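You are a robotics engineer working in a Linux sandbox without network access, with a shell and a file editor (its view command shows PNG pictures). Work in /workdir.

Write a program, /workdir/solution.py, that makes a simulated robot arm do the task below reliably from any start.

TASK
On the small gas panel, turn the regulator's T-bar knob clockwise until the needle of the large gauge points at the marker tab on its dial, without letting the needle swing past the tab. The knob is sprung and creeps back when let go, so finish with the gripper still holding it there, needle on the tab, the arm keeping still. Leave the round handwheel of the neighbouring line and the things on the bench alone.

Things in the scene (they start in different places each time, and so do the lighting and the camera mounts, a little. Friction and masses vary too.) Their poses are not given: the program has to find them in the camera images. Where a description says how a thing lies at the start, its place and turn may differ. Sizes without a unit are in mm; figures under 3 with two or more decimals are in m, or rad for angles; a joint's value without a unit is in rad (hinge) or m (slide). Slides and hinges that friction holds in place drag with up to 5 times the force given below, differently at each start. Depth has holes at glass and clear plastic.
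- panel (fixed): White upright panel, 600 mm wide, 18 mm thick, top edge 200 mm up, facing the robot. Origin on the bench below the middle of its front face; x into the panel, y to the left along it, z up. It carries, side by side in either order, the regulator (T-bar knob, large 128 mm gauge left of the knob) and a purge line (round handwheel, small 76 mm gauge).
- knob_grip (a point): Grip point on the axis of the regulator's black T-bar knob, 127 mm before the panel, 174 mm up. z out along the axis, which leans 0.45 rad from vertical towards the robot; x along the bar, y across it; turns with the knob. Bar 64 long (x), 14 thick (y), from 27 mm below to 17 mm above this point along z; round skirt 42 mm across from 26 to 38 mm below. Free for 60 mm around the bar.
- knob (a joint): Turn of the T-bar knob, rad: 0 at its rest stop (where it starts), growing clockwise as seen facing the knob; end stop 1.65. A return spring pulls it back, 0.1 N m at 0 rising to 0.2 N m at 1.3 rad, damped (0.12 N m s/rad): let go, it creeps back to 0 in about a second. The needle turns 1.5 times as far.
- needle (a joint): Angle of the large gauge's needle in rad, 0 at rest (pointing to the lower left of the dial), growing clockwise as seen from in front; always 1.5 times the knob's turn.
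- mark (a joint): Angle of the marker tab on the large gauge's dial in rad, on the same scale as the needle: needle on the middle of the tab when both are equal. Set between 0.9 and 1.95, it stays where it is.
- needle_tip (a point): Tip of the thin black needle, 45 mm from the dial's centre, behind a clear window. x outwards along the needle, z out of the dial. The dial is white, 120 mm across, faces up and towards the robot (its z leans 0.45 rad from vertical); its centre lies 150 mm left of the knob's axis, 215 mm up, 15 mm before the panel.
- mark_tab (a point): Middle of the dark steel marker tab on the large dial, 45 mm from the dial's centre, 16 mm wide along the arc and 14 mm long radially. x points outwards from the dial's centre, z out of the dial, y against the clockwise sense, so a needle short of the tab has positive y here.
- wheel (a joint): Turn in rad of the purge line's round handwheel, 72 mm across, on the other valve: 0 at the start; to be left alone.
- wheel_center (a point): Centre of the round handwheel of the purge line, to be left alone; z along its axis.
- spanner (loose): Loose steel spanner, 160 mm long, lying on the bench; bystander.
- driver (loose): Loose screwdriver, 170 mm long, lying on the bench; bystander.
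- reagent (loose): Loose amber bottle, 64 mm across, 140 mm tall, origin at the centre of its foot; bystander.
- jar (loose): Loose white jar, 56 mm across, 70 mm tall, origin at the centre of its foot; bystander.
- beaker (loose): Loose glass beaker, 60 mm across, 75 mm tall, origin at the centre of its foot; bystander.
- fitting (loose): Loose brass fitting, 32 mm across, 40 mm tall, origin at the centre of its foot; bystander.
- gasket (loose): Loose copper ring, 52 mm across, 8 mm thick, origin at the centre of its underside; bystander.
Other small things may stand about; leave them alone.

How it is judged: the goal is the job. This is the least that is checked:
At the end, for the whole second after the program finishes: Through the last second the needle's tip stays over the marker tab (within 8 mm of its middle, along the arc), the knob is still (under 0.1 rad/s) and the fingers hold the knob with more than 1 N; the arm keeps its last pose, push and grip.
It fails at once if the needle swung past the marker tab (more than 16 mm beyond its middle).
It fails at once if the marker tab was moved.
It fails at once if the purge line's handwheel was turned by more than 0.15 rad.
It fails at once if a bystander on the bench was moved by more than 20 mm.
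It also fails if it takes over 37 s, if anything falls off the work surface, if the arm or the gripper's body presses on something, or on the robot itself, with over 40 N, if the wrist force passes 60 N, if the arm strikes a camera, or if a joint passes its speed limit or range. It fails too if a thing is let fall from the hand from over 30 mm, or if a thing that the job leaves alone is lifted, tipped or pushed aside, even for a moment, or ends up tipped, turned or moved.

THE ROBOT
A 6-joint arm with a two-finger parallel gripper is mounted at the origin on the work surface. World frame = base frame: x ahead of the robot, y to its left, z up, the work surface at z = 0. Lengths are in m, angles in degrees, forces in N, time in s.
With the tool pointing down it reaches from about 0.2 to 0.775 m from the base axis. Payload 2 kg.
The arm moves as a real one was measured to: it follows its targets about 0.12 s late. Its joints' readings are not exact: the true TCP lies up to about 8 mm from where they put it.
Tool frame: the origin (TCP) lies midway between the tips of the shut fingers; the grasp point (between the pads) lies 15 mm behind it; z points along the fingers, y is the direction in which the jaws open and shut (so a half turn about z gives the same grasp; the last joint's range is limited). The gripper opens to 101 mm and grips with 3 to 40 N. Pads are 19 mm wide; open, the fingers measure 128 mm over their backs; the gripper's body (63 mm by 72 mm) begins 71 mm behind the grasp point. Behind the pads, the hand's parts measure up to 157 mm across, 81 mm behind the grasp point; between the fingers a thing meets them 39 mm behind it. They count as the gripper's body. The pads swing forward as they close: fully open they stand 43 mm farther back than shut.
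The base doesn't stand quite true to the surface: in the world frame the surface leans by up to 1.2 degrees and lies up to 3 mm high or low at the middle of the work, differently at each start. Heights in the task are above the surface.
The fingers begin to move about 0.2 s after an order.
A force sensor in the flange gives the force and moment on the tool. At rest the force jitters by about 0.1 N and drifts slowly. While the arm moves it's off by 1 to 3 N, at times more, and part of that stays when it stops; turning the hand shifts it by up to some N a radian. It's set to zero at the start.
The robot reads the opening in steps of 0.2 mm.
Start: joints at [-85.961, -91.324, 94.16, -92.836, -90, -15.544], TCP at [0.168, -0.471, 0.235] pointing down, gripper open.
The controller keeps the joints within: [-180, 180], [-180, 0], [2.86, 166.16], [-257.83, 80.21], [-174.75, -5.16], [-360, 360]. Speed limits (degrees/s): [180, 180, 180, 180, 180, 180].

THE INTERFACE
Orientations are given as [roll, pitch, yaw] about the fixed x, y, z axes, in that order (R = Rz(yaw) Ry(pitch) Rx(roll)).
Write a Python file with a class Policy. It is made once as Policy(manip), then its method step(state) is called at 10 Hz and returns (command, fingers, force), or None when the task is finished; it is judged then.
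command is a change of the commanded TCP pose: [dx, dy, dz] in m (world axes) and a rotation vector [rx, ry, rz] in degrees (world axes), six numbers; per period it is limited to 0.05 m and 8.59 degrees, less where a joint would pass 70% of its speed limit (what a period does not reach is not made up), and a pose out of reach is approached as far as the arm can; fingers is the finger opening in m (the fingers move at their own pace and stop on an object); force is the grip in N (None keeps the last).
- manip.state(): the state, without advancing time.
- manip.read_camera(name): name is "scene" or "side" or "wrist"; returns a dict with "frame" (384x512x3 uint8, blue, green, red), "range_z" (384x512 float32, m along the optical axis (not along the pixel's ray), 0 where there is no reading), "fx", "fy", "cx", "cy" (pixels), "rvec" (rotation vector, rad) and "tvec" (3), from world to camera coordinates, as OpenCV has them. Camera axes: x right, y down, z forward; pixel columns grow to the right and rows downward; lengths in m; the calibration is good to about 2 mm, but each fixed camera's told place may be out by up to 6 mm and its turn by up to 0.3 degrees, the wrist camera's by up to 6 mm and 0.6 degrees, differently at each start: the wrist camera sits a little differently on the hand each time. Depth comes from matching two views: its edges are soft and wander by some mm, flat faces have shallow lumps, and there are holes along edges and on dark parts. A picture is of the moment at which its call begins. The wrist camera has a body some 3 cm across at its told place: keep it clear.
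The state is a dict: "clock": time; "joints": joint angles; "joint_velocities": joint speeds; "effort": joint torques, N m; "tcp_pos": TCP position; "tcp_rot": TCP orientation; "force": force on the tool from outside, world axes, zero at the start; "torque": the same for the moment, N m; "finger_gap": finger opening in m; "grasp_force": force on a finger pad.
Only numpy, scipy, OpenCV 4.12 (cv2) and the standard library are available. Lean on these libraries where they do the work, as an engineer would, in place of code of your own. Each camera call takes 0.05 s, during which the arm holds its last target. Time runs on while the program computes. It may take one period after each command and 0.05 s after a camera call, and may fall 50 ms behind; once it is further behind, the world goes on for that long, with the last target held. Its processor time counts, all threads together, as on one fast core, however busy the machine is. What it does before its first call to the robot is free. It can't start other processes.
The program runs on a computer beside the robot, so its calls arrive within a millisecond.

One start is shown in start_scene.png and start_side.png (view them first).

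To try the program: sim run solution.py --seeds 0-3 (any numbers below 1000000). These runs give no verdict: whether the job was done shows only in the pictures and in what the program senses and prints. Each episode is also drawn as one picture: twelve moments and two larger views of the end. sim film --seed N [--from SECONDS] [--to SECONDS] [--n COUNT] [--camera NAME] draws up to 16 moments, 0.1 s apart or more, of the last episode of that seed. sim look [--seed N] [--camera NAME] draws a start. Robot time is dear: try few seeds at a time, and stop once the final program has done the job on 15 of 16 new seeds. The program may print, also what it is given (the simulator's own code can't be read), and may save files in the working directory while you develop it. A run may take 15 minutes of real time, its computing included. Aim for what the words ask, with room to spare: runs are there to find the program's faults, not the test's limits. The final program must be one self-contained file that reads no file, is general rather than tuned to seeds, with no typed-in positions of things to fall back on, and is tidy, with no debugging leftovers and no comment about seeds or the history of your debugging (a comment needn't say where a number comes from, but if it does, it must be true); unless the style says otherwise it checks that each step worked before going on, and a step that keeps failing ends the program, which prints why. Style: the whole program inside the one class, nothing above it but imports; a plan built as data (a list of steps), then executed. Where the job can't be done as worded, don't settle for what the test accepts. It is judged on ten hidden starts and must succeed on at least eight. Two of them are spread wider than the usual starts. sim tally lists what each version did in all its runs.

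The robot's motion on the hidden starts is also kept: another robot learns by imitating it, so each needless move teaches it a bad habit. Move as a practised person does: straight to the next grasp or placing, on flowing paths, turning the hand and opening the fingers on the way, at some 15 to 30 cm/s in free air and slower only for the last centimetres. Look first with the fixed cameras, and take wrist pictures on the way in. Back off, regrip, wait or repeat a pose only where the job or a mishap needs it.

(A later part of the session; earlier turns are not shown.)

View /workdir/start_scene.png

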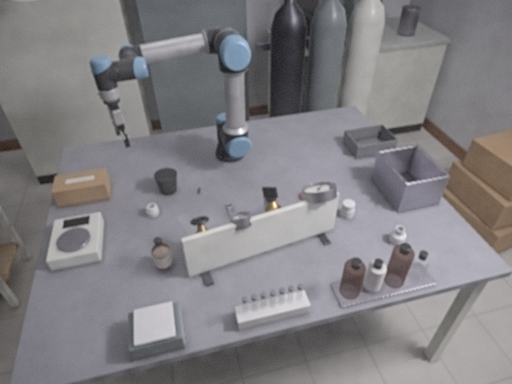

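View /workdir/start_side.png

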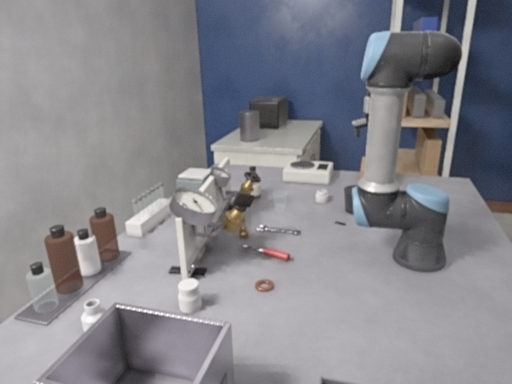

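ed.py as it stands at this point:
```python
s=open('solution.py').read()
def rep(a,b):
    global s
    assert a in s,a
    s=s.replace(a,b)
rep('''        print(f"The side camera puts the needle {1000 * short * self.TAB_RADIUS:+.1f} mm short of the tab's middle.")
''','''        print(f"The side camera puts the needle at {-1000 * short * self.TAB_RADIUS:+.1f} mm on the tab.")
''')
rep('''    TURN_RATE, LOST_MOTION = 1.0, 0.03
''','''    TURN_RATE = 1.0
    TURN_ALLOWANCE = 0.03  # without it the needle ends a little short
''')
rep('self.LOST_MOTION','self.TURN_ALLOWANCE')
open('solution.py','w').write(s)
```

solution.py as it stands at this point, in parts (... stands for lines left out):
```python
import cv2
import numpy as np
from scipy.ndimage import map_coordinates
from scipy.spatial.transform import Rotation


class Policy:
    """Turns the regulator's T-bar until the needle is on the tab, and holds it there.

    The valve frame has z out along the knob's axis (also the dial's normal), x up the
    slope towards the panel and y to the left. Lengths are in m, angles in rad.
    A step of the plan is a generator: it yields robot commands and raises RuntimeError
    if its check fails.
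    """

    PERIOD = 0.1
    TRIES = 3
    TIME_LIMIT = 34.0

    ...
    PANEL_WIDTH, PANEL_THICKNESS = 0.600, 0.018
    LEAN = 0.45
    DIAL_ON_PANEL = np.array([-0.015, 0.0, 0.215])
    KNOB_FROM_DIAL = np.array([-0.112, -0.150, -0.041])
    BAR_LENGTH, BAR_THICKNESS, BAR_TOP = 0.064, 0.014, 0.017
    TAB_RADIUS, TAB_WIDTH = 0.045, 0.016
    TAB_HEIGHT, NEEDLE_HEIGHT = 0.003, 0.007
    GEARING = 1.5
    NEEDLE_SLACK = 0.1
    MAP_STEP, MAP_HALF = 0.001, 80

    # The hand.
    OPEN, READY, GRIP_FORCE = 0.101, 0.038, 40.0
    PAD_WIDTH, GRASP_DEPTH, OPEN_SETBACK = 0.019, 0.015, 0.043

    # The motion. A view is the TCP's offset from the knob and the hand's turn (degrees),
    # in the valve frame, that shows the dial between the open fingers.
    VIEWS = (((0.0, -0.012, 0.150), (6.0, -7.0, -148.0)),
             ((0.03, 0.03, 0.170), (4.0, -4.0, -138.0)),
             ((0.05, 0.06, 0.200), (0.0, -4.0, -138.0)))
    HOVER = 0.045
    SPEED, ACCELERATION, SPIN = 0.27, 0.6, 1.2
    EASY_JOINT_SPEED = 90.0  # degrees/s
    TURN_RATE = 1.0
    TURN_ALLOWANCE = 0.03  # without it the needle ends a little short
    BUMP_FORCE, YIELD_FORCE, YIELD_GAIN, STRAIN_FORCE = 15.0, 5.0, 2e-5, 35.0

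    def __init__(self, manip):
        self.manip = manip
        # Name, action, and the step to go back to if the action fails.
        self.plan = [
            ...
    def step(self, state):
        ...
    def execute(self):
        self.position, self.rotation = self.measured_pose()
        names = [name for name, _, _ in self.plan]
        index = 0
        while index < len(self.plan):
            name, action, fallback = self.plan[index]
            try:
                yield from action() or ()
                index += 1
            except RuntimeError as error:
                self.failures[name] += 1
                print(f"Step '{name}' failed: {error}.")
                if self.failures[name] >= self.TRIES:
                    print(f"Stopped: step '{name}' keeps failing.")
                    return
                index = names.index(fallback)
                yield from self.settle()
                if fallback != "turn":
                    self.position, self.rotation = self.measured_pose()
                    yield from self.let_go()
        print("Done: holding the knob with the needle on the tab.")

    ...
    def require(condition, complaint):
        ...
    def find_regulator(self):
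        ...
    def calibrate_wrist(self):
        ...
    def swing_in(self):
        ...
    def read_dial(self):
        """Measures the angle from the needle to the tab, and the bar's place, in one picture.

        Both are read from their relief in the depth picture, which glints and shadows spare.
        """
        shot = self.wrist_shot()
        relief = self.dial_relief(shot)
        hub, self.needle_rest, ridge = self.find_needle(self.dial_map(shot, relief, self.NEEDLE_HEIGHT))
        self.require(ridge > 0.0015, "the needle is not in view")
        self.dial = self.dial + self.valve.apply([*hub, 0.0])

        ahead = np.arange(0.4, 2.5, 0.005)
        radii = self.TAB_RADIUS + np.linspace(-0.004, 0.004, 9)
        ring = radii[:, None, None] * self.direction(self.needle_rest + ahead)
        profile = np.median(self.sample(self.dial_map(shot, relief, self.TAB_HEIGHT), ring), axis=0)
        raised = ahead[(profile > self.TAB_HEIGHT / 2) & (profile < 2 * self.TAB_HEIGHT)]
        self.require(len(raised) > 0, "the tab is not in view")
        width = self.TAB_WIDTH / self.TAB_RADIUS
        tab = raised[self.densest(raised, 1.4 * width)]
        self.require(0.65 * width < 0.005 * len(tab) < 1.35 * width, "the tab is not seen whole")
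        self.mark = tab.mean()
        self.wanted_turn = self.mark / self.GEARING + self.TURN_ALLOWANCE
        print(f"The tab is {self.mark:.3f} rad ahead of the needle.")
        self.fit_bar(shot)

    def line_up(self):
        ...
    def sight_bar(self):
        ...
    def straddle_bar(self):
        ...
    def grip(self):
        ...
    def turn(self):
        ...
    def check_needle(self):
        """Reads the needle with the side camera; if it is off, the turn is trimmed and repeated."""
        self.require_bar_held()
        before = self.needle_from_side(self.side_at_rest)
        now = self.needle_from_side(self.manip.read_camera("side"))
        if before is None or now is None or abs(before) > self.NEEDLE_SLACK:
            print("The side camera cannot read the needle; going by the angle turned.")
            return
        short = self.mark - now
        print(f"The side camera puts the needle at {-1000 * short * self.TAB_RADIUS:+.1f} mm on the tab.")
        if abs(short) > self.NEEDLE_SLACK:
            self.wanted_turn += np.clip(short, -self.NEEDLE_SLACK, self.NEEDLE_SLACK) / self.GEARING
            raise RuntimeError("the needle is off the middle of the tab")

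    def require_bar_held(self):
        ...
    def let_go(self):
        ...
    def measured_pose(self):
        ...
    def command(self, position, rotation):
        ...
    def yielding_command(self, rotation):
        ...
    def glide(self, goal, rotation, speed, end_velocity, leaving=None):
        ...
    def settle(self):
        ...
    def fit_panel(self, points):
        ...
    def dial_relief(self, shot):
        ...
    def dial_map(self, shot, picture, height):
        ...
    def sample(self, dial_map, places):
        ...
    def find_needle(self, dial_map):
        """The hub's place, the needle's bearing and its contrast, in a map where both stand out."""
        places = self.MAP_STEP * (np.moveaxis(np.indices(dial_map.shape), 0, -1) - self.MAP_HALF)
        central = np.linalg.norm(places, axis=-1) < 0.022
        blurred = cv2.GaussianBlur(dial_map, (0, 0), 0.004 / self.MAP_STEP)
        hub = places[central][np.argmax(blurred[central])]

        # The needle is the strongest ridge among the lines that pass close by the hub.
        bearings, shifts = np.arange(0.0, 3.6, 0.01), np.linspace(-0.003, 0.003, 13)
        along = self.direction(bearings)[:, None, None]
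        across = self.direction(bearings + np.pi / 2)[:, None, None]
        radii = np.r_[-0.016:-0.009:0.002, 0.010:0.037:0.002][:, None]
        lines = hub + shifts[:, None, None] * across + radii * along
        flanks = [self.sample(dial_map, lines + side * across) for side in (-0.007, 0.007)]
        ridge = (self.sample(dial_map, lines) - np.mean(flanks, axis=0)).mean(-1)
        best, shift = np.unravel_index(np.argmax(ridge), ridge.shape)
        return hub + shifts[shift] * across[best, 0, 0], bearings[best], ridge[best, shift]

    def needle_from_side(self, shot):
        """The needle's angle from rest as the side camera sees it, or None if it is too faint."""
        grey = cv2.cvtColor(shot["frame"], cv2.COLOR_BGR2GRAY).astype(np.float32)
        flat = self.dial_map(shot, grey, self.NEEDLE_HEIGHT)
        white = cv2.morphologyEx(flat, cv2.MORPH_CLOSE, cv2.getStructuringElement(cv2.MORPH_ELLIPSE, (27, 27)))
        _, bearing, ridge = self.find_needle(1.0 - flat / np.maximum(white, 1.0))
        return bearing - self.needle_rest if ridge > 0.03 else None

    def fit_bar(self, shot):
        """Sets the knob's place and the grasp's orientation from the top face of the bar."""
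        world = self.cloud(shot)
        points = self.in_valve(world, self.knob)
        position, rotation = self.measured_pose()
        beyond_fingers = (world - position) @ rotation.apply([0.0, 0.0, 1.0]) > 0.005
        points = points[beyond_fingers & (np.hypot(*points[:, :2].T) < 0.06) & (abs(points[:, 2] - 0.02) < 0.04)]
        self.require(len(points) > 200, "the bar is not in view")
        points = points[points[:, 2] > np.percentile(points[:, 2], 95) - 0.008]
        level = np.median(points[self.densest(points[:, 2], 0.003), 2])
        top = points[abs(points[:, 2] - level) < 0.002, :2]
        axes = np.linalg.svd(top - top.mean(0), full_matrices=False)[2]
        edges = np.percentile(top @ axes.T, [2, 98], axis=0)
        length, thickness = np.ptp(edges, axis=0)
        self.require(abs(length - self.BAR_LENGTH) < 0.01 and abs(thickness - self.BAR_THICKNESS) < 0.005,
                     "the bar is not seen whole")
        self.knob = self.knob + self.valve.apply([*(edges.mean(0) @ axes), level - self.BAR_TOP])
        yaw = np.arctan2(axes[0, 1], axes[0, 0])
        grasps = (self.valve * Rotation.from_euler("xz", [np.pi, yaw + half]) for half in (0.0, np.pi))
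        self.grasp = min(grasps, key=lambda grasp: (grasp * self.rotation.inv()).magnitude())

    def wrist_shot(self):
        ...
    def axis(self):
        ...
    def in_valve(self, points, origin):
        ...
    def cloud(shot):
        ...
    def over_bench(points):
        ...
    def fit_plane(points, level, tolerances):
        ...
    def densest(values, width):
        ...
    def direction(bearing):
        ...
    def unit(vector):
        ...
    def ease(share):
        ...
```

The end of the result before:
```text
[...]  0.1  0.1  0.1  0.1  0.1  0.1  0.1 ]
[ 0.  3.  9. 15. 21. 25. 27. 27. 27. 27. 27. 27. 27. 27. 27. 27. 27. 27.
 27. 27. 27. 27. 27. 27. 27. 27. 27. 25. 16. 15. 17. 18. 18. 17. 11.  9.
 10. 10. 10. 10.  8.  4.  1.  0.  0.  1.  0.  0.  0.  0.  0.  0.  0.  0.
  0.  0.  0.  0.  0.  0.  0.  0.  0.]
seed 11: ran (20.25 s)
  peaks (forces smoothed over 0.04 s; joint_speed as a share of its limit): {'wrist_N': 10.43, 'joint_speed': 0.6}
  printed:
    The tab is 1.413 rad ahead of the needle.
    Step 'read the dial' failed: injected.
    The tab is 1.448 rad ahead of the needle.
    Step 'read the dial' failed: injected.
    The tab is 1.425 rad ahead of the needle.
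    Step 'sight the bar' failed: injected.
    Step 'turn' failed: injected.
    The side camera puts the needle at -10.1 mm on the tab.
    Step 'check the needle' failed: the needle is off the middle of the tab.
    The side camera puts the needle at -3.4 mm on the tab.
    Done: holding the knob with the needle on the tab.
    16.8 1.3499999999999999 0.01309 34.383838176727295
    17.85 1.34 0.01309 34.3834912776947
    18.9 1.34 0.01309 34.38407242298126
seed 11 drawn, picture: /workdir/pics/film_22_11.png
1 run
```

```bash
cd /workdir; cat > ed.py <<'E'
s=open('solution.py').read()
def rep(a,b):
    global s
    assert a in s,a
    s=s.replace(a,b)
rep('''needle at {-1000 * short * self.TAB_RADIUS:+.1f} mm on the tab.")''','''needle {-1000 * short * self.TAB_RADIUS:+.1f} mm from the tab's middle.")''')
rep('abs(length - self.BAR_LENGTH) < 0.01 and abs(thickness - self.BAR_THICKNESS) < 0.005','0.75 < length / self.BAR_LENGTH < 1.1 and 0.5 < thickness / self.BAR_THICKNESS < 1.25')
rep('NEEDLE_SLACK = 0.1\n    MAP_STEP, MAP_HALF = 0.001, 80\n','''
    # Reading the dial: the needle error let stand, the largest trim, and the flat map's grid.
    NEEDLE_SLACK, NEEDLE_TRIM = 0.1, 0.07
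    MAP_STEP, MAP_HALF = 0.001, 80
''')
rep('    \n    # Reading','\n    # Reading')
rep('np.clip(short, -self.NEEDLE_SLACK, self.NEEDLE_SLACK)','np.sign(short) * self.NEEDLE_TRIM')
rep('''        print("Done: holding the knob with the needle on the tab.")''','''        print("Done: holding the knob.")''')
rep('''    A step of the plan is a generator: it yields robot commands and raises RuntimeError
    if its check fails.''','''    A step of the plan that moves the robot yields its commands; any step raises
    RuntimeError if its check fails.''')
rep('''                if fallback != "turn":
''','''                if fallback != "turn":  # a trim keeps its hold on the knob
''')
open('solution.py','w').write(s)
E
python3 ed.py; sim run solution.py --seeds 100-107 | grep -v drawn
```

```text
seed 100: ran (8.05 s)
  peaks (forces smoothed over 0.04 s; joint_speed as a share of its limit): {'wrist_N': 8.89, 'joint_speed': 0.48}
  printed:
    The tab is 1.190 rad ahead of the needle.
    The side camera puts the needle -13.1 mm from the tab's middle.
    Step 'check the needle' failed: the needle is off the middle of the tab.
    The side camera puts the needle +4.0 mm from the tab's middle.
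    Done: holding the knob.
seed 101: ran (7.3 s)
  peaks (forces smoothed over 0.04 s; joint_speed as a share of its limit): {'wrist_N': 9.22, 'joint_speed': 0.38}
  printed:
    The tab is 1.600 rad ahead of the needle.
    The side camera puts the needle -0.5 mm from the tab's middle.
    Done: holding the knob.
seed 102: ran (7.95 s)
  peaks (forces smoothed over 0.04 s; joint_speed as a share of its limit): {'wrist_N': 7.31, 'joint_speed': 0.31}
  printed:
    The tab is 1.233 rad ahead of the needle.
    The side camera puts the needle -27.1 mm from the tab's middle.
    Step 'check the needle' failed: the needle is off the middle of the tab.
    The side camera puts the needle -0.6 mm from the tab's middle.
    Done: holding the knob.
seed 103: ran (8.5 s)
  peaks (forces smoothed over 0.04 s; joint_speed as a share of its limit): {'wrist_N': 8.45, 'joint_speed': 0.57}
  printed:
    The tab is 1.645 rad ahead of the needle.
    The side camera puts the needle -0.2 mm from the tab's middle.
    Done: holding the knob.
seed 104: ran (8.4 s)
  peaks (forces smoothed over 0.04 s; joint_speed as a share of its limit): {'wrist_N': 6.2, 'joint_speed': 0.48}
  printed:
    The tab is 1.465 rad ahead of the needle.
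    The side camera puts the needle +0.2 mm from the tab's middle.
    Done: holding the knob.
seed 105: ran (9.0 s)
  peaks (forces smoothed over 0.04 s; joint_speed as a share of its limit): {'wrist_N': 9.72, 'joint_speed': 0.52}
  printed:
    The tab is 1.683 rad ahead of the needle.
    The side camera puts the needle +2.1 mm from the tab's middle.
    Done: holding the knob.
seed 106: ran (7.7 s)
  peaks (forces smoothed over 0.04 s; joint_speed as a share of its limit): {'wrist_N': 15.02, 'joint_speed': 0.45}
  printed:
    The tab is 0.968 rad ahead of the needle.
    The side camera puts the needle +1.0 mm from the tab's middle.
    Done: holding the knob.
seed 107: ran (7.6 s)
  peaks (forces smoothed over 0.04 s; joint_speed as a share of its limit): {'wrist_N': 19.39, 'joint_speed': 0.48}
  printed:
    The tab is 1.150 rad ahead of the needle.
    The side camera puts the needle +3.6 mm from the tab's middle.
    Done: holding the knob.
8 run
```

```bash
cd /workdir; cat solution.py wrap.txt > dev.py; sim run dev.py --seeds 100,102,107 | grep -E "seed|side|knob \["
cat > sd.py <<'E'
import glob,pickle,cv2,numpy as np,os
from solution import Policy
T=[]
for f in sorted(glob.glob('d/r_*.pkl'),key=os.path.getmtime)[-3:]:
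    D=pickle.load(open(f,'rb'));p=Policy(None);p.__dict__.update(D['v']);row=[]
    S=[c for n,c,_ in D['shots'] if n=='side'][:2]+[D['end']['side']]
    for s in S:
        flat=p.dial_map(s,cv2.cvtColor(s['frame'],6).astype('f4'),.007)
        w=cv2.morphologyEx(flat,cv2.MORPH_CLOSE,cv2.getStructuringElement(2,(27,27)));m=1-flat/np.maximum(w,1)
        h,b,r=p.find_needle(m);print(f,h,b,r,p.mark+p.needle_rest)
        for im in(flat,m*600):
            im=cv2.resize(cv2.cvtColor(im.clip(0,255).astype('u1'),8),None,fx=2,fy=2)
            for k in(0,.02,.04):cv2.circle(im,tuple(((h+p.direction(b)*k)[::-1]*2000+160.5).astype(int)),2,(0,0,255),-1)
            row.append(im[::-1,::-1])
    T.append(np.hstack(row))
cv2.imwrite('a.png',np.vstack(T))
E
python3 sd.py
```

View /workdir/a.png

```text
seed 100: ran (8.2 s)
    The side camera puts the needle -13.1 mm from the tab's middle.
    The side camera puts the needle +4.0 mm from the tab's middle.
    knob [ 0.516 -0.113  0.18 ] cam [-2.9 -0.1 -0.6] rest 0.770 gap 0.01309 F [ 1.4  6.3 -0.1] t 6.7 cpu 0.119 id 51628
seed 102: ran (8.1 s)
    The side camera puts the needle -27.1 mm from the tab's middle.
    The side camera puts the needle -0.6 mm from the tab's middle.
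    knob [ 0.441 -0.24   0.173] cam [ 2.2 -0.4  4.9] rest 0.770 gap 0.01309 F [-1.3  3.5  3. ] t 6.6 cpu 0.106 id 44107
seed 107: ran (7.75 s)
    The side camera puts the needle +3.6 mm from the tab's middle.
    knob [0.495 0.077 0.179] cam [0.2 2.  3.6] rest 0.750 gap 0.01309 F [-1.9  7.2 -0.2] t 6.25 cpu 0.112 id 49478
seed 100 drawn, picture: /workdir/pics/film_33_100.png
seed 102 drawn, picture: /workdir/pics/film_33_102.png
seed 107 drawn, picture: /workdir/pics/film_33_107.png
d/r_44107.pkl [ 0.003 -0.001] 0.8 0.064579904 2.002500000000001
d/r_44107.pkl [ 0.00149272 -0.00191502] 1.4000000000000001 0.037149783 2.002500000000001
d/r_44107.pkl [ 8.65866387e-05 -5.92966793e-04] 1.99 0.03180706 2.002500000000001
d/r_51628.pkl [-0.00663786  0.02034475] 0.81 0.21232146 1.9600000000000006
d/r_51628.pkl [-0.01148771  0.0202476 ] 1.67 0.03802597 1.9600000000000006
d/r_51628.pkl [-0.00944596  0.02022609] 2.04 0.08857891 1.9600000000000006
d/r_49478.pkl [-0.00169614  0.01628209] 0.77 0.15234478 1.9000000000000008
d/r_49478.pkl [-0.002  0.018] 1.98 0.15655658 1.9000000000000008
d/r_49478.pkl [-0.002  0.018] 1.98 0.157282 1.9000000000000008
```

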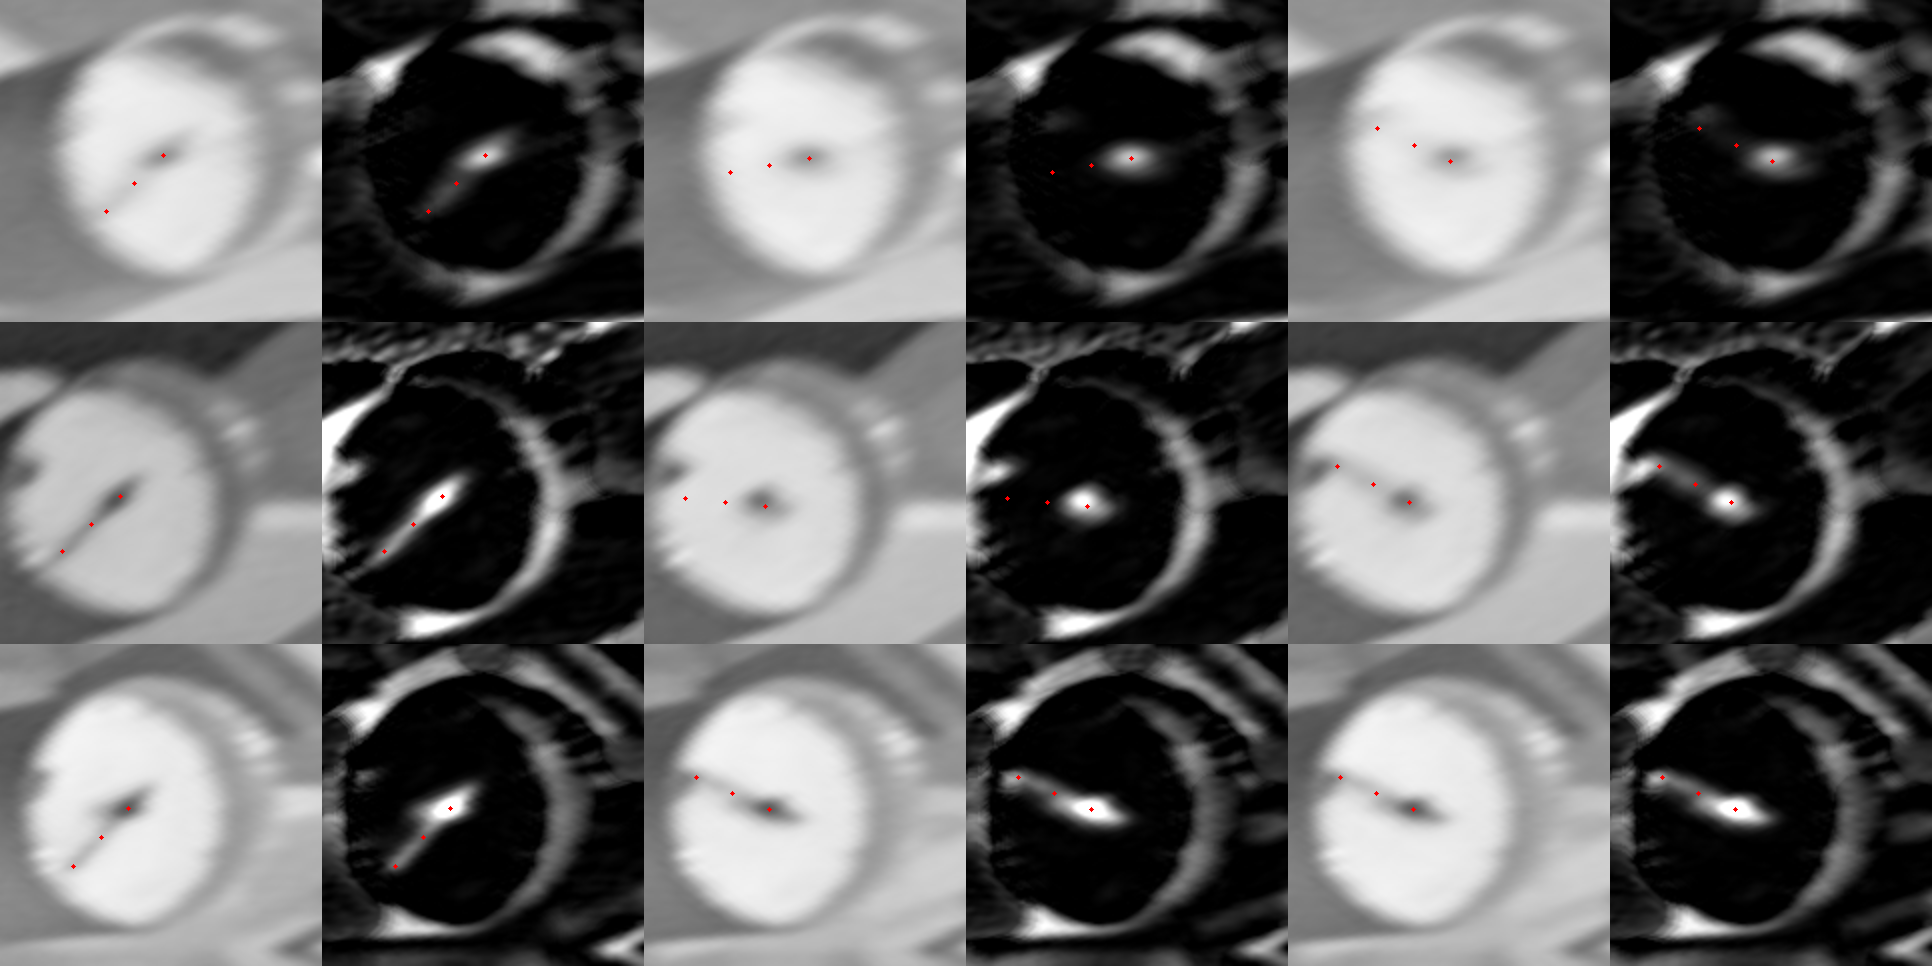

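```bash
cd /workdir; cat > ed.py <<'E'
s=open('solution.py').read()
def rep(a,b):
    global s
    assert a in s,a
    s=s.replace(a,b)
rep('''        ridge = (self.sample(dial_map, lines) - np.mean(flanks, axis=0)).mean(-1)
        best, shift = np.unravel_index(np.argmax(ridge), ridge.shape)
        return hub + shifts[shift] * across[best, 0, 0], bearings[best], ridge[best, shift]
''','''        ridge = self.sample(dial_map, lines) - np.mean(flanks, axis=0)
        best, shift = np.unravel_index(np.argmax(ridge.mean(-1)), ridge.shape[:2])

        # The contrast is the bare shaft's: from afar it can vanish while the hub still shows.
        contrast = np.median(ridge[best, shift, radii[:, 0] > 0.017])
        return hub + shifts[shift] * across[best, 0, 0], bearings[best], contrast
''')
rep('hub, self.needle_rest, ridge =','hub, self.needle_rest, contrast =')
rep('require(ridge > 0.0015','require(contrast > 0.0015')
rep('_, bearing, ridge =','_, bearing, contrast =')
rep('if ridge > 0.03 else','if contrast > 0.04 else')
open('solution.py','w').write(s)
E
python3 ed.py; cat > t3.py <<'E'
import glob,pickle,cv2,numpy as np,os,io,contextlib
from solution import Policy
class P(Policy):
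    def find_needle(s,m):
        r=super().find_needle(m);L.append((r[1],r[2]));return r
for f in sorted(glob.glob('d/r_*.pkl')+glob.glob('old/r_*')):
    D=pickle.load(open(f,'rb'));S=list(D['shots']);L=[]
    class M:
        def read_camera(s,n): return S.pop(0)[1]
    p=P(M())
    with contextlib.redirect_stdout(io.StringIO()):
      for fn in(p.find_regulator,p.calibrate_wrist,p.read_dial):
        p.state=S[0][2];p.position,p.rotation=p.measured_pose();fn()
    for c in[c for n,c,_ in D['shots'] if n=='side']+[D['end']['side']]:p.needle_from_side(c)
    print(f,'wrist %.4f'%L[0][1],'rest %+.2f (%.3f)'%(L[1][0]-L[0][0],L[1][1]),['%+.2f (%.3f)'%(b-p.needle_rest-p.mark,c) for b,c in L[2:]])
E
python3 t3.py
```

```text
d/r_44107.pkl wrist 0.0051 rest +0.03 (0.068) ['-0.60 (0.005)', '-0.01 (0.022)', '-0.01 (0.021)']
d/r_47896.pkl wrist 0.0047 rest +0.01 (0.213) ['+0.03 (0.096)', '+0.04 (0.100)']
d/r_49478.pkl wrist 0.0049 rest +0.02 (0.158) ['+0.08 (0.136)', '+0.08 (0.135)']
d/r_51054.pkl wrist 0.0053 rest +0.00 (0.204) ['+0.06 (0.122)', '+0.05 (0.120)']
d/r_51628.pkl wrist 0.0051 rest +0.04 (0.201) ['-0.29 (-0.002)', '+0.09 (0.085)', '+0.08 (0.090)']
d/r_51864.pkl wrist 0.0052 rest +0.05 (0.222) ['+0.01 (0.085)', '-0.00 (0.083)']
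d/r_54559.pkl wrist 0.0054 rest +0.08 (0.046) ['-0.01 (0.158)', '-0.01 (0.137)']
d/r_58607.pkl wrist 0.0051 rest +0.03 (0.303) ['+0.00 (0.107)', '+0.00 (0.115)']
d/r_60598.pkl wrist 0.0047 rest +0.04 (0.323) ['+0.03 (0.169)', '+0.03 (0.174)']
old/r_53758.pkl wrist 0.0047 rest +0.00 (0.193) ['-0.13 (0.132)']
old/r_55136.pkl wrist 0.0050 rest +0.01 (0.270) ['-0.15 (0.265)']
old/r_60323.pkl wrist 0.0045 rest +0.02 (0.088) ['-0.14 (0.076)']
```

```bash
cd /workdir; sed -i 's/TURN_ALLOWANCE = 0.03/TURN_ALLOWANCE = 0.02/; s/NEEDLE_TRIM = 0.1, 0.07/NEEDLE_TRIM = 0.12, 0.07/' solution.py; cat solution.py; sim run solution.py --seeds 200-207 | grep -v drawn
```

```text
import cv2
import numpy as np
from scipy.ndimage import map_coordinates
from scipy.spatial.transform import Rotation


class Policy:
    """Turns the regulator's T-bar until the needle is on the tab, and holds it there.

    The valve frame has z out along the knob's axis (also the dial's normal), x up the
    slope towards the panel and y to the left. Lengths are in m, angles in rad.
    A step of the plan that moves the robot yields its commands; any step raises
    RuntimeError if its check fails.
    """

    PERIOD = 0.1
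    TRIES = 3
    TIME_LIMIT = 34.0

    # The panel and the regulator.
    PANEL_WIDTH, PANEL_THICKNESS = 0.600, 0.018
    LEAN = 0.45
    DIAL_ON_PANEL = np.array([-0.015, 0.0, 0.215])
    KNOB_FROM_DIAL = np.array([-0.112, -0.150, -0.041])
    BAR_LENGTH, BAR_THICKNESS, BAR_TOP = 0.064, 0.014, 0.017
    TAB_RADIUS, TAB_WIDTH = 0.045, 0.016
    TAB_HEIGHT, NEEDLE_HEIGHT = 0.003, 0.007
    GEARING = 1.5

    # Reading the dial: the needle error let stand, the largest trim, and the flat map's grid.
    NEEDLE_SLACK, NEEDLE_TRIM = 0.12, 0.07
    MAP_STEP, MAP_HALF = 0.001, 80

    # The hand.
    OPEN, READY, GRIP_FORCE = 0.101, 0.038, 40.0
    PAD_WIDTH, GRASP_DEPTH, OPEN_SETBACK = 0.019, 0.015, 0.043

    # The motion. A view is the TCP's offset from the knob and the hand's turn (degrees),
    # in the valve frame, that shows the dial between the open fingers.
    VIEWS = (((0.0, -0.012, 0.150), (6.0, -7.0, -148.0)),
             ((0.03, 0.03, 0.170), (4.0, -4.0, -138.0)),
             ((0.05, 0.06, 0.200), (0.0, -4.0, -138.0)))
    HOVER = 0.045
    SPEED, ACCELERATION, SPIN = 0.27, 0.6, 1.2
    EASY_JOINT_SPEED = 90.0  # degrees/s
    TURN_RATE = 1.0
    TURN_ALLOWANCE = 0.02  # without it the needle ends a little short
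    BUMP_FORCE, YIELD_FORCE, YIELD_GAIN, STRAIN_FORCE = 15.0, 5.0, 2e-5, 35.0

    def __init__(self, manip):
        self.manip = manip
        # Name, action, and the step to go back to if the action fails.
        self.plan = [
            ("find the regulator", self.find_regulator, "find the regulator"),
            ("calibrate the wrist camera", self.calibrate_wrist, "calibrate the wrist camera"),
            ("swing in", self.swing_in, "swing in"),
            ("read the dial", self.read_dial, "swing in"),
            ("line up", self.line_up, "line up"),
            ("sight the bar", self.sight_bar, "line up"),
            ("straddle the bar", self.straddle_bar, "line up"),
            ("grip", self.grip, "line up"),
            ("turn", self.turn, "line up"),
            ("check the needle", self.check_needle, "turn"),
        ]
        self.failures = {name: 0 for name, _, _ in self.plan}
        self.runner = self.execute()
        self.fingers = self.OPEN
        self.velocity = np.zeros(3)
        self.at_knob = False

    def step(self, state):
        self.state = state
        if state["clock"] > self.TIME_LIMIT:
            print("Stopped: out of time.")
            return None
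        return next(self.runner, None)

    def execute(self):
        self.position, self.rotation = self.measured_pose()
        names = [name for name, _, _ in self.plan]
        index = 0
        while index < len(self.plan):
            name, action, fallback = self.plan[index]
            try:
                yield from action() or ()
                index += 1
            except RuntimeError as error:
                self.failures[name] += 1
                print(f"Step '{name}' failed: {error}.")
                if self.failures[name] >= self.TRIES:
                    print(f"Stopped: step '{name}' keeps failing.")
                    return
                index = names.index(fallback)
                yield from self.settle()
                if fallback != "turn":  # a trim keeps its hold on the knob
                    self.position, self.rotation = self.measured_pose()
                    yield from self.let_go()
        print("Done: holding the knob.")

    @staticmethod
    def require(condition, complaint):
        if not condition:
            raise RuntimeError(complaint)

    # ------------------------------------------------------------------ steps

    def find_regulator(self):
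        """Places the valve frame, the dial and the knob roughly, from the fixed cameras."""
        scene, self.side_at_rest = (self.manip.read_camera(name) for name in ("scene", "side"))
        behind, beside = (self.over_bench(self.cloud(shot)) for shot in (scene, self.side_at_rest))
        origin, panel = self.fit_panel(behind)
        self.valve = panel * Rotation.from_euler("y", -self.LEAN)
        middle = origin + panel.apply(self.DIAL_ON_PANEL)

        # Only the large gauge reaches this far up the slope, above the panel's top edge.
        x, y, z = self.in_valve(np.vstack([behind, beside]), middle).T
        y = y[(x > 0.025) & (x < 0.075) & (abs(y) < 0.35) & (abs(z) < 0.025)]
        self.require(len(y) > 100, "no large gauge on the panel")
        gauge = y[self.densest(y, 0.11)]
        self.require(len(gauge) > 0.6 * len(y), "the two gauges cannot be told apart")
        self.dial = middle + panel.apply([0.0, np.mean(np.percentile(gauge, [3, 97])), 0.0])
        self.knob = self.dial + panel.apply(self.KNOB_FROM_DIAL)

    def calibrate_wrist(self):
        """Finds the wrist camera's mounting error from where it sees the open fingers."""
        position, rotation = self.measured_pose()
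        points = rotation.inv().apply(self.cloud(self.manip.read_camera("wrist")) - position)
        points = points[(abs(points - [0.0, 0.0, -self.OPEN_SETBACK]) < [0.025, 0.075, 0.03]).all(1)]
        corners = []
        for side in (-1, 1):
            finger = points[points[:, 1] * side > 0]
            self.require(len(finger) > 300, "a finger is not in view")
            tip = np.percentile(finger[:, 2], 97)
            finger = finger[finger[:, 2] > tip - 0.02]
            front = np.percentile(finger[:, 0], 80)
            pad = finger[finger[:, 0] < front - 0.003]
            self.require(len(pad) > 50, "a pad is not in view")
            corners.append([front, np.median(pad[:, 1]), tip])
        error = np.mean(corners, axis=0) - [self.PAD_WIDTH / 2, 0.0, -self.OPEN_SETBACK]
        self.require(np.linalg.norm(error) < 0.015, "the fingers are not where they should be")
        self.camera_error = error

    def swing_in(self):
        """Arcs round the base to the view of the dial, already heading down to the knob."""
        offset, angles = self.VIEWS[self.failures["read the dial"]]
        goal = self.knob + self.valve.apply(offset)
        tilt = Rotation.from_rotvec([*angles[:2], 0.0], degrees=True)
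        rotation = self.valve * tilt * Rotation.from_euler("xz", [180.0, angles[2]], degrees=True)
        sweep = np.cross(self.position, goal) * [0.0, 0.0, 1.0]
        leaving, arriving = (self.unit(np.cross(sweep, place)) for place in (self.position, goal))
        chord = self.unit(goal - self.position)
        heading = self.unit(self.unit(arriving + chord) - 0.8 * self.axis())
        yield from self.glide(goal, rotation, self.SPEED, 0.16 * heading, leaving + 0.4 * chord)

    def read_dial(self):
        """Measures the angle from the needle to the tab, and the bar's place, in one picture.

        Both are read from their relief in the depth picture, which glints and shadows spare.
        """
        shot = self.wrist_shot()
        relief = self.dial_relief(shot)
        hub, self.needle_rest, contrast = self.find_needle(self.dial_map(shot, relief, self.NEEDLE_HEIGHT))
        self.require(contrast > 0.0015, "the needle is not in view")
        self.dial = self.dial + self.valve.apply([*hub, 0.0])

        ahead = np.arange(0.4, 2.5, 0.005)
        radii = self.TAB_RADIUS + np.linspace(-0.004, 0.004, 9)
        ring = radii[:, None, None] * self.direction(self.needle_rest + ahead)
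        profile = np.median(self.sample(self.dial_map(shot, relief, self.TAB_HEIGHT), ring), axis=0)
        raised = ahead[(profile > self.TAB_HEIGHT / 2) & (profile < 2 * self.TAB_HEIGHT)]
        self.require(len(raised) > 0, "the tab is not in view")
        width = self.TAB_WIDTH / self.TAB_RADIUS
        tab = raised[self.densest(raised, 1.4 * width)]
        self.require(0.65 * width < 0.005 * len(tab) < 1.35 * width, "the tab is not seen whole")
        self.mark = tab.mean()
        self.wanted_turn = self.mark / self.GEARING + self.TURN_ALLOWANCE
        print(f"The tab is {self.mark:.3f} rad ahead of the needle.")
        self.fit_bar(shot)

    def line_up(self):
        """Comes onto the knob's axis, jaws across the bar and narrowed."""
        self.fingers = self.READY
        yield from self.glide(self.knob + self.HOVER * self.axis(), self.grasp, 0.18, -0.10 * self.axis())

    def sight_bar(self):
        self.fit_bar(self.wrist_shot())

    def straddle_bar(self):
        self.at_knob = True
        yield from self.glide(self.knob - self.GRASP_DEPTH * self.axis(), self.grasp, 0.10, np.zeros(3))
        position, rotation = self.measured_pose()
        self.require(np.hypot(*self.in_valve(position, self.knob)[:2]) < 0.002
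                     and (rotation * self.grasp.inv()).magnitude() < 0.03, "the hand is off the knob's axis")

    def grip(self):
        self.free_force = self.state["force"]
        self.fingers = 0.0
        for _ in range(15):
            gap = self.state["finger_gap"]
            yield self.yielding_command(self.grasp)
            if self.state["grasp_force"] > self.GRIP_FORCE / 2 and gap - self.state["finger_gap"] < 3e-4:
                break
        self.require_bar_held()
        self.turned = 0.0

    def turn(self):
        """Turns the hand about the knob's axis, easing in and out."""
        start, change = self.turned, self.wanted_turn - self.turned
        count = max(5, int(np.ceil(1.5 * abs(change) / self.TURN_RATE / self.PERIOD)))
        for share in self.ease(np.arange(1, count + 1) / count):
            self.turned = start + change * share
            yield self.yielding_command(self.grasp * Rotation.from_euler("z", self.turned))
            self.require_bar_held()
        yield from self.settle()

    def check_needle(self):
        """Reads the needle with the side camera; if it is off, the turn is trimmed and repeated."""
        self.require_bar_held()
        before = self.needle_from_side(self.side_at_rest)
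        now = self.needle_from_side(self.manip.read_camera("side"))
        if before is None or now is None or abs(before) > self.NEEDLE_SLACK:
            print("The side camera cannot read the needle; going by the angle turned.")
            return
        short = self.mark - now
        print(f"The side camera puts the needle {-1000 * short * self.TAB_RADIUS:+.1f} mm from the tab's middle.")
        if abs(short) > self.NEEDLE_SLACK:
            self.wanted_turn += np.sign(short) * self.NEEDLE_TRIM / self.GEARING
            raise RuntimeError("the needle is off the middle of the tab")

    def require_bar_held(self):
        self.require(abs(self.state["finger_gap"] - self.BAR_THICKNESS) < 0.003
                     and self.state["grasp_force"] > 5.0, "the bar is not held squarely")

    def let_go(self):
        """Frees the knob, if the fingers are round it, and draws back along its axis."""
        if self.at_knob:
            self.at_knob = False
            self.fingers = self.OPEN
            for _ in range(15):
                yield self.command(self.position, self.rotation)
            yield from self.glide(self.position + 0.08 * self.axis(), self.rotation, 0.15, np.zeros(3))

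    # ----------------------------------------------------------------- motion

    def measured_pose(self):
        return (np.array(self.state["tcp_pos"]),
                Rotation.from_euler("xyz", self.state["tcp_rot"], degrees=True))

    def command(self, position, rotation):
        """The order that takes the commanded pose to the given one."""
        change = np.r_[position - self.position, (rotation * self.rotation.inv()).as_rotvec(degrees=True)]
        self.position, self.rotation = position, rotation
        return change, self.fingers, self.GRIP_FORCE

    def yielding_command(self, rotation):
        """Takes the given orientation while giving way to any marked force from the knob."""
        force = self.state["force"] - self.free_force
        size = np.linalg.norm(force)
        self.require(size < self.STRAIN_FORCE, "the knob strains the wrist")
        give = self.YIELD_GAIN * force * (1.0 - self.YIELD_FORCE / max(size, self.YIELD_FORCE))
        return self.command(self.position + give, rotation)

    def glide(self, goal, rotation, speed, end_velocity, leaving=None):
        """Follows a Bezier curve to the goal and arrives there at end_velocity.

        The curve leaves in the given direction, or else in that of the present velocity.
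        """
        leaving = self.velocity if leaving is None else leaving
        start, start_rotation, start_force = self.position, self.rotation, self.state["force"]
        reach = np.linalg.norm(goal - start)
        handles = (start, start + reach / 3 * self.unit(leaving),
                   goal - min(reach / 3, 0.15) * self.unit(end_velocity), goal)
        t = np.linspace(0.0, 1.0, 200)[:, None]
        weights = ((1 - t) ** 3, 3 * t * (1 - t) ** 2, 3 * t ** 2 * (1 - t), t ** 3)
        curve = sum(weight * handle for weight, handle in zip(weights, handles))
        pieces = np.linalg.norm(np.diff(curve, axis=0), axis=1) + 1e-9
        along = np.r_[0.0, np.cumsum(pieces)]
        rising = np.sqrt(self.velocity @ self.velocity + 2 * self.ACCELERATION * along)
        falling = np.sqrt(end_velocity @ end_velocity + 2 * self.ACCELERATION * (along[-1] - along))
        speeds = np.minimum(speed, np.minimum(rising, falling))
        times = np.r_[0.0, np.cumsum(2 * pieces / (speeds[1:] + speeds[:-1]))]

        spin = (rotation * start_rotation.inv()).as_rotvec()
        count = max(2, round(max(times[-1], 1.5 * np.linalg.norm(spin) / self.SPIN) / self.PERIOD))
        done = 0.0
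        while done < count:
            # Slow down before a joint gets so fast that the controller cuts the order short.
            excess = np.abs(self.state["joint_velocities"]).max() / self.EASY_JOINT_SPEED - 1.0
            done += np.clip(1.0 - 0.6 * excess, 0.5, 1.0)
            share = min(done / count, 1.0)
            position = np.array([np.interp(share * times[-1], times, column) for column in curve.T])
            yield self.command(position, Rotation.from_rotvec(spin * self.ease(share)) * start_rotation)
            self.require(np.linalg.norm(self.state["force"] - start_force) < self.BUMP_FORCE,
                         "the hand bumped into something")
        self.velocity = end_velocity
        lag = np.linalg.norm(self.position - self.state["tcp_pos"])
        self.require(lag < 0.012 + 0.16 * np.linalg.norm(end_velocity), "the arm fell short of its goal")

    def settle(self):
        """Holds the commanded pose until the arm is still."""
        self.velocity = np.zeros(3)
        for _ in range(10):
            yield self.command(self.position, self.rotation)
            if np.abs(self.state["joint_velocities"]).max() < 0.5:
                return

    # ------------------------------------------------------------- perception

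    def fit_panel(self, points):
        """The panel's origin and orientation, from points of the bench and of the panel's back."""
        self.require(len(points) > 5000, "the bench is not in view")
        slope = self.fit_plane(points[::5], 0.0, (0.03, 0.015, 0.008, 0.005))
        up = self.unit(np.array([-slope[0], -slope[1], 1.0]))
        height = points @ up - slope[2]
        feet = (points - np.outer(height, up))[(height > 0.05) & (height < 0.17)]
        self.require(len(feet) > 500, "nothing stands on the bench")

        # Seen from above, the panel is the line with the most points on it.
        lines = (self.densest(feet[::4, :2] @ [np.cos(yaw), np.sin(yaw)], 0.012)
                 for yaw in np.radians(np.arange(-60, 61, 1.5)))
        back = feet[::4][max(lines, key=np.sum)]
        for _ in range(3):
            middle = np.median(back, axis=0)
            left = np.linalg.svd(back - back.mean(0), full_matrices=False)[2][0]
            left *= np.sign(left[1])
            inward = np.cross(left, up)
            back = feet[(abs((feet - back.mean(0)) @ inward) < 0.008)
                        & (abs((feet - middle) @ left) < 0.6 * self.PANEL_WIDTH)]
        ends = np.percentile((back - back.mean(0)) @ left, [0.5, 99.5])
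        self.require(abs(np.ptp(ends) - self.PANEL_WIDTH) < 0.13, "no panel of the right width")
        origin = back.mean(0) + ends.mean() * left - self.PANEL_THICKNESS * inward
        return origin, Rotation.from_matrix(np.column_stack([inward, left, up]))

    def dial_relief(self, shot):
        """Lays the valve frame on the dial's face; returns each pixel's height above that face."""
        world = self.cloud(shot)
        points = self.in_valve(world, self.dial)
        points = points[(np.hypot(*points[:, :2].T) < 0.09) & (abs(points[:, 2]) < 0.04)]
        inner = points[np.hypot(*points[:, :2].T) < 0.045]
        self.require(len(inner) > 1500, "the dial is not in view")
        slope = self.fit_plane(inner, np.median(inner[:, 2]), (0.004, 0.002, 0.0015))
        self.require(np.hypot(*slope[:2]) < 0.1, "the dial does not lean as the panel says")
        face = points[abs(points[:, 2] - points[:, :2] @ slope[:2] - slope[2]) < 0.001]
        self.dial = self.dial + self.valve.apply(face.mean(0))
        self.valve = self.valve * Rotation.from_rotvec([slope[1], -slope[0], 0.0])

        # Dark parts may give no depth; on the white face they can only be the needle or the tab.
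        grey = cv2.cvtColor(shot["frame"], cv2.COLOR_BGR2GRAY)
        relief = np.where(grey < 0.4 * np.percentile(grey, 98), self.TAB_HEIGHT, 0.0).astype(np.float32)
        relief[shot["range_z"] > 0] = np.clip((world - self.dial) @ self.axis(), -0.002, 0.012)
        return relief

    def dial_map(self, shot, picture, height):
        """The picture laid flat on a plane above the dial's face: rows along x, columns along y."""
        steps = self.MAP_STEP * np.arange(-self.MAP_HALF, self.MAP_HALF + 1)
        x, y = np.meshgrid(steps, steps, indexing="ij")
        world = self.dial + np.dstack([x, y, np.full_like(x, height)]) @ self.valve.as_matrix().T
        seen = world @ cv2.Rodrigues(shot["rvec"])[0].T + shot["tvec"]
        pixels = seen[..., :2] / seen[..., 2:] * [shot["fx"], shot["fy"]] + [shot["cx"], shot["cy"]]
        return cv2.remap(picture, pixels.astype(np.float32), None, cv2.INTER_CUBIC)

    def sample(self, dial_map, places):
        """The map's values at places (x, y), given in the last axis."""
        return map_coordinates(dial_map, np.moveaxis(places, -1, 0) / self.MAP_STEP + self.MAP_HALF, order=1)

    def find_needle(self, dial_map):
        """The hub's place, the needle's bearing and its contrast, in a map where both stand out."""
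        places = self.MAP_STEP * (np.moveaxis(np.indices(dial_map.shape), 0, -1) - self.MAP_HALF)
        central = np.linalg.norm(places, axis=-1) < 0.022
        blurred = cv2.GaussianBlur(dial_map, (0, 0), 0.004 / self.MAP_STEP)
        hub = places[central][np.argmax(blurred[central])]

        # The needle is the strongest ridge among the lines that pass close by the hub.
        bearings, shifts = np.arange(0.0, 3.6, 0.01), np.linspace(-0.003, 0.003, 13)
        along = self.direction(bearings)[:, None, None]
        across = self.direction(bearings + np.pi / 2)[:, None, None]
        radii = np.r_[-0.016:-0.009:0.002, 0.010:0.037:0.002][:, None]
        lines = hub + shifts[:, None, None] * across + radii * along
        flanks = [self.sample(dial_map, lines + side * across) for side in (-0.007, 0.007)]
        ridge = self.sample(dial_map, lines) - np.mean(flanks, axis=0)
        best, shift = np.unravel_index(np.argmax(ridge.mean(-1)), ridge.shape[:2])

        # The contrast is the bare shaft's: from afar it can vanish while the hub still shows.
        contrast = np.median(ridge[best, shift, radii[:, 0] > 0.017])
        return hub + shifts[shift] * across[best, 0, 0], bearings[best], contrast

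    def needle_from_side(self, shot):
        """The needle's angle from rest as the side camera sees it, or None if it is too faint."""
        grey = cv2.cvtColor(shot["frame"], cv2.COLOR_BGR2GRAY).astype(np.float32)
        flat = self.dial_map(shot, grey, self.NEEDLE_HEIGHT)
        white = cv2.morphologyEx(flat, cv2.MORPH_CLOSE, cv2.getStructuringElement(cv2.MORPH_ELLIPSE, (27, 27)))
        _, bearing, contrast = self.find_needle(1.0 - flat / np.maximum(white, 1.0))
        return bearing - self.needle_rest if contrast > 0.04 else None

    def fit_bar(self, shot):
        """Sets the knob's place and the grasp's orientation from the top face of the bar."""
        world = self.cloud(shot)
        points = self.in_valve(world, self.knob)
        position, rotation = self.measured_pose()
        beyond_fingers = (world - position) @ rotation.apply([0.0, 0.0, 1.0]) > 0.005
        points = points[beyond_fingers & (np.hypot(*points[:, :2].T) < 0.06) & (abs(points[:, 2] - 0.02) < 0.04)]
        self.require(len(points) > 200, "the bar is not in view")
        points = points[points[:, 2] > np.percentile(points[:, 2], 95) - 0.008]
        level = np.median(points[self.densest(points[:, 2], 0.003), 2])
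        top = points[abs(points[:, 2] - level) < 0.002, :2]
        axes = np.linalg.svd(top - top.mean(0), full_matrices=False)[2]
        edges = np.percentile(top @ axes.T, [2, 98], axis=0)
        length, thickness = np.ptp(edges, axis=0)
        self.require(0.75 < length / self.BAR_LENGTH < 1.1 and 0.5 < thickness / self.BAR_THICKNESS < 1.25,
                     "the bar is not seen whole")
        self.knob = self.knob + self.valve.apply([*(edges.mean(0) @ axes), level - self.BAR_TOP])
        yaw = np.arctan2(axes[0, 1], axes[0, 0])
        grasps = (self.valve * Rotation.from_euler("xz", [np.pi, yaw + half]) for half in (0.0, np.pi))
        self.grasp = min(grasps, key=lambda grasp: (grasp * self.rotation.inv()).magnitude())

    def wrist_shot(self):
        """A wrist picture whose camera pose is corrected for the mounting error."""
        shot = self.manip.read_camera("wrist")
        error = self.measured_pose()[1].apply(self.camera_error)
        return {**shot, "tvec": shot["tvec"] + cv2.Rodrigues(shot["rvec"])[0] @ error}

    def axis(self):
        return self.valve.apply([0.0, 0.0, 1.0])

    def in_valve(self, points, origin):
        return (points - origin) @ self.valve.as_matrix()

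    @staticmethod
    def cloud(shot):
        """The depth picture's points in world coordinates."""
        row, column = np.nonzero(shot["range_z"] > 0)
        depth = shot["range_z"][row, column]
        points = np.column_stack([(column - shot["cx"]) / shot["fx"] * depth,
                                  (row - shot["cy"]) / shot["fy"] * depth, depth])
        return (points - shot["tvec"]) @ cv2.Rodrigues(shot["rvec"])[0]

    @staticmethod
    def over_bench(points):
        x, y, z = points.T
        return points[(x > 0.2) & (np.hypot(x, y) < 1.0) & (z > -0.04) & (z < 0.3)]

    @staticmethod
    def fit_plane(points, level, tolerances):
        """Coefficients of z = a x + b y + c, refitted to ever closer points from z = level."""
        basis = np.column_stack([points[:, :2], np.ones(len(points))])
        slope = np.array([0.0, 0.0, level])
        for tolerance in tolerances:
            close = abs(points[:, 2] - basis @ slope) < tolerance
            slope = np.linalg.lstsq(basis[close], points[close, 2], rcond=None)[0]
        return slope

    @staticmethod
    def densest(values, width):
        """Mask of the values in the fullest window of the given width."""
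        ordered = np.sort(values)
        low = ordered[np.argmax(np.searchsorted(ordered, ordered + width) - np.arange(len(ordered)))]
        return (values >= low) & (values <= low + width)

    @staticmethod
    def direction(bearing):
        """Unit (x, y) on the dial, for bearings that run clockwise from its bottom."""
        return np.stack([-np.cos(bearing), np.sin(bearing)], axis=-1)

    @staticmethod
    def unit(vector):
        return vector / max(np.linalg.norm(vector), 1e-9)

    @staticmethod
    def ease(share):
        return share * share * (3 - 2 * share)
seed 200: ran (6.9 s)
  peaks (forces smoothed over 0.04 s; joint_speed as a share of its limit): {'wrist_N': 15.14, 'joint_speed': 0.45}
  printed:
    The tab is 1.118 rad ahead of the needle.
    The side camera puts the needle +0.1 mm from the tab's middle.
    Done: holding the knob.
seed 201: ran (7.5 s)
  peaks (forces smoothed over 0.04 s; joint_speed as a share of its limit): {'wrist_N': 7.78, 'joint_speed': 0.39}
  printed:
    The tab is 1.530 rad ahead of the needle.
    The side camera puts the needle +0.9 mm from the tab's middle.
    Done: holding the knob.
seed 202: ran (7.3 s)
  peaks (forces smoothed over 0.04 s; joint_speed as a share of its limit): {'wrist_N': 7.02, 'joint_speed': 0.33}
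  printed:
    The tab is 1.695 rad ahead of the needle.
    The side camera cannot read the needle; going by the angle turned.
    Done: holding the knob.
seed 203: ran (6.8 s)
  peaks (forces smoothed over 0.04 s; joint_speed as a share of its limit): {'wrist_N': 16.13, 'joint_speed': 0.42}
  printed:
    The tab is 0.995 rad ahead of the needle.
    The side camera puts the needle +0.7 mm from the tab's middle.
    Done: holding the knob.
seed 204: ran (7.8 s)
  peaks (forces smoothed over 0.04 s; joint_speed as a share of its limit): {'wrist_N': 10.26, 'joint_speed': 0.55}
  printed:
    The tab is 0.960 rad ahead of the needle.
    The side camera puts the needle +0.9 mm from the tab's middle.
    Done: holding the knob.
seed 205: ran (8.0 s)
  peaks (forces smoothed over 0.04 s; joint_speed as a share of its limit): {'wrist_N': 7.05, 'joint_speed': 0.5}
  printed:
    The tab is 1.493 rad ahead of the needle.
    The side camera puts the needle -1.9 mm from the tab's middle.
    Done: holding the knob.
seed 206: ran (7.7 s)
  peaks (forces smoothed over 0.04 s; joint_speed as a share of its limit): {'wrist_N': 8.39, 'joint_speed': 0.37}
  printed:
    The tab is 1.968 rad ahead of the needle.
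    The side camera cannot read the needle; going by the angle turned.
    Done: holding the knob.
seed 207: ran (8.0 s)
  peaks (forces smoothed over 0.04 s; joint_speed as a share of its limit): {'wrist_N': 13.3, 'joint_speed': 0.5}
  printed:
    The tab is 1.535 rad ahead of the needle.
    The side camera puts the needle -0.2 mm from the tab's middle.
    Done: holding the knob.
8 run
```

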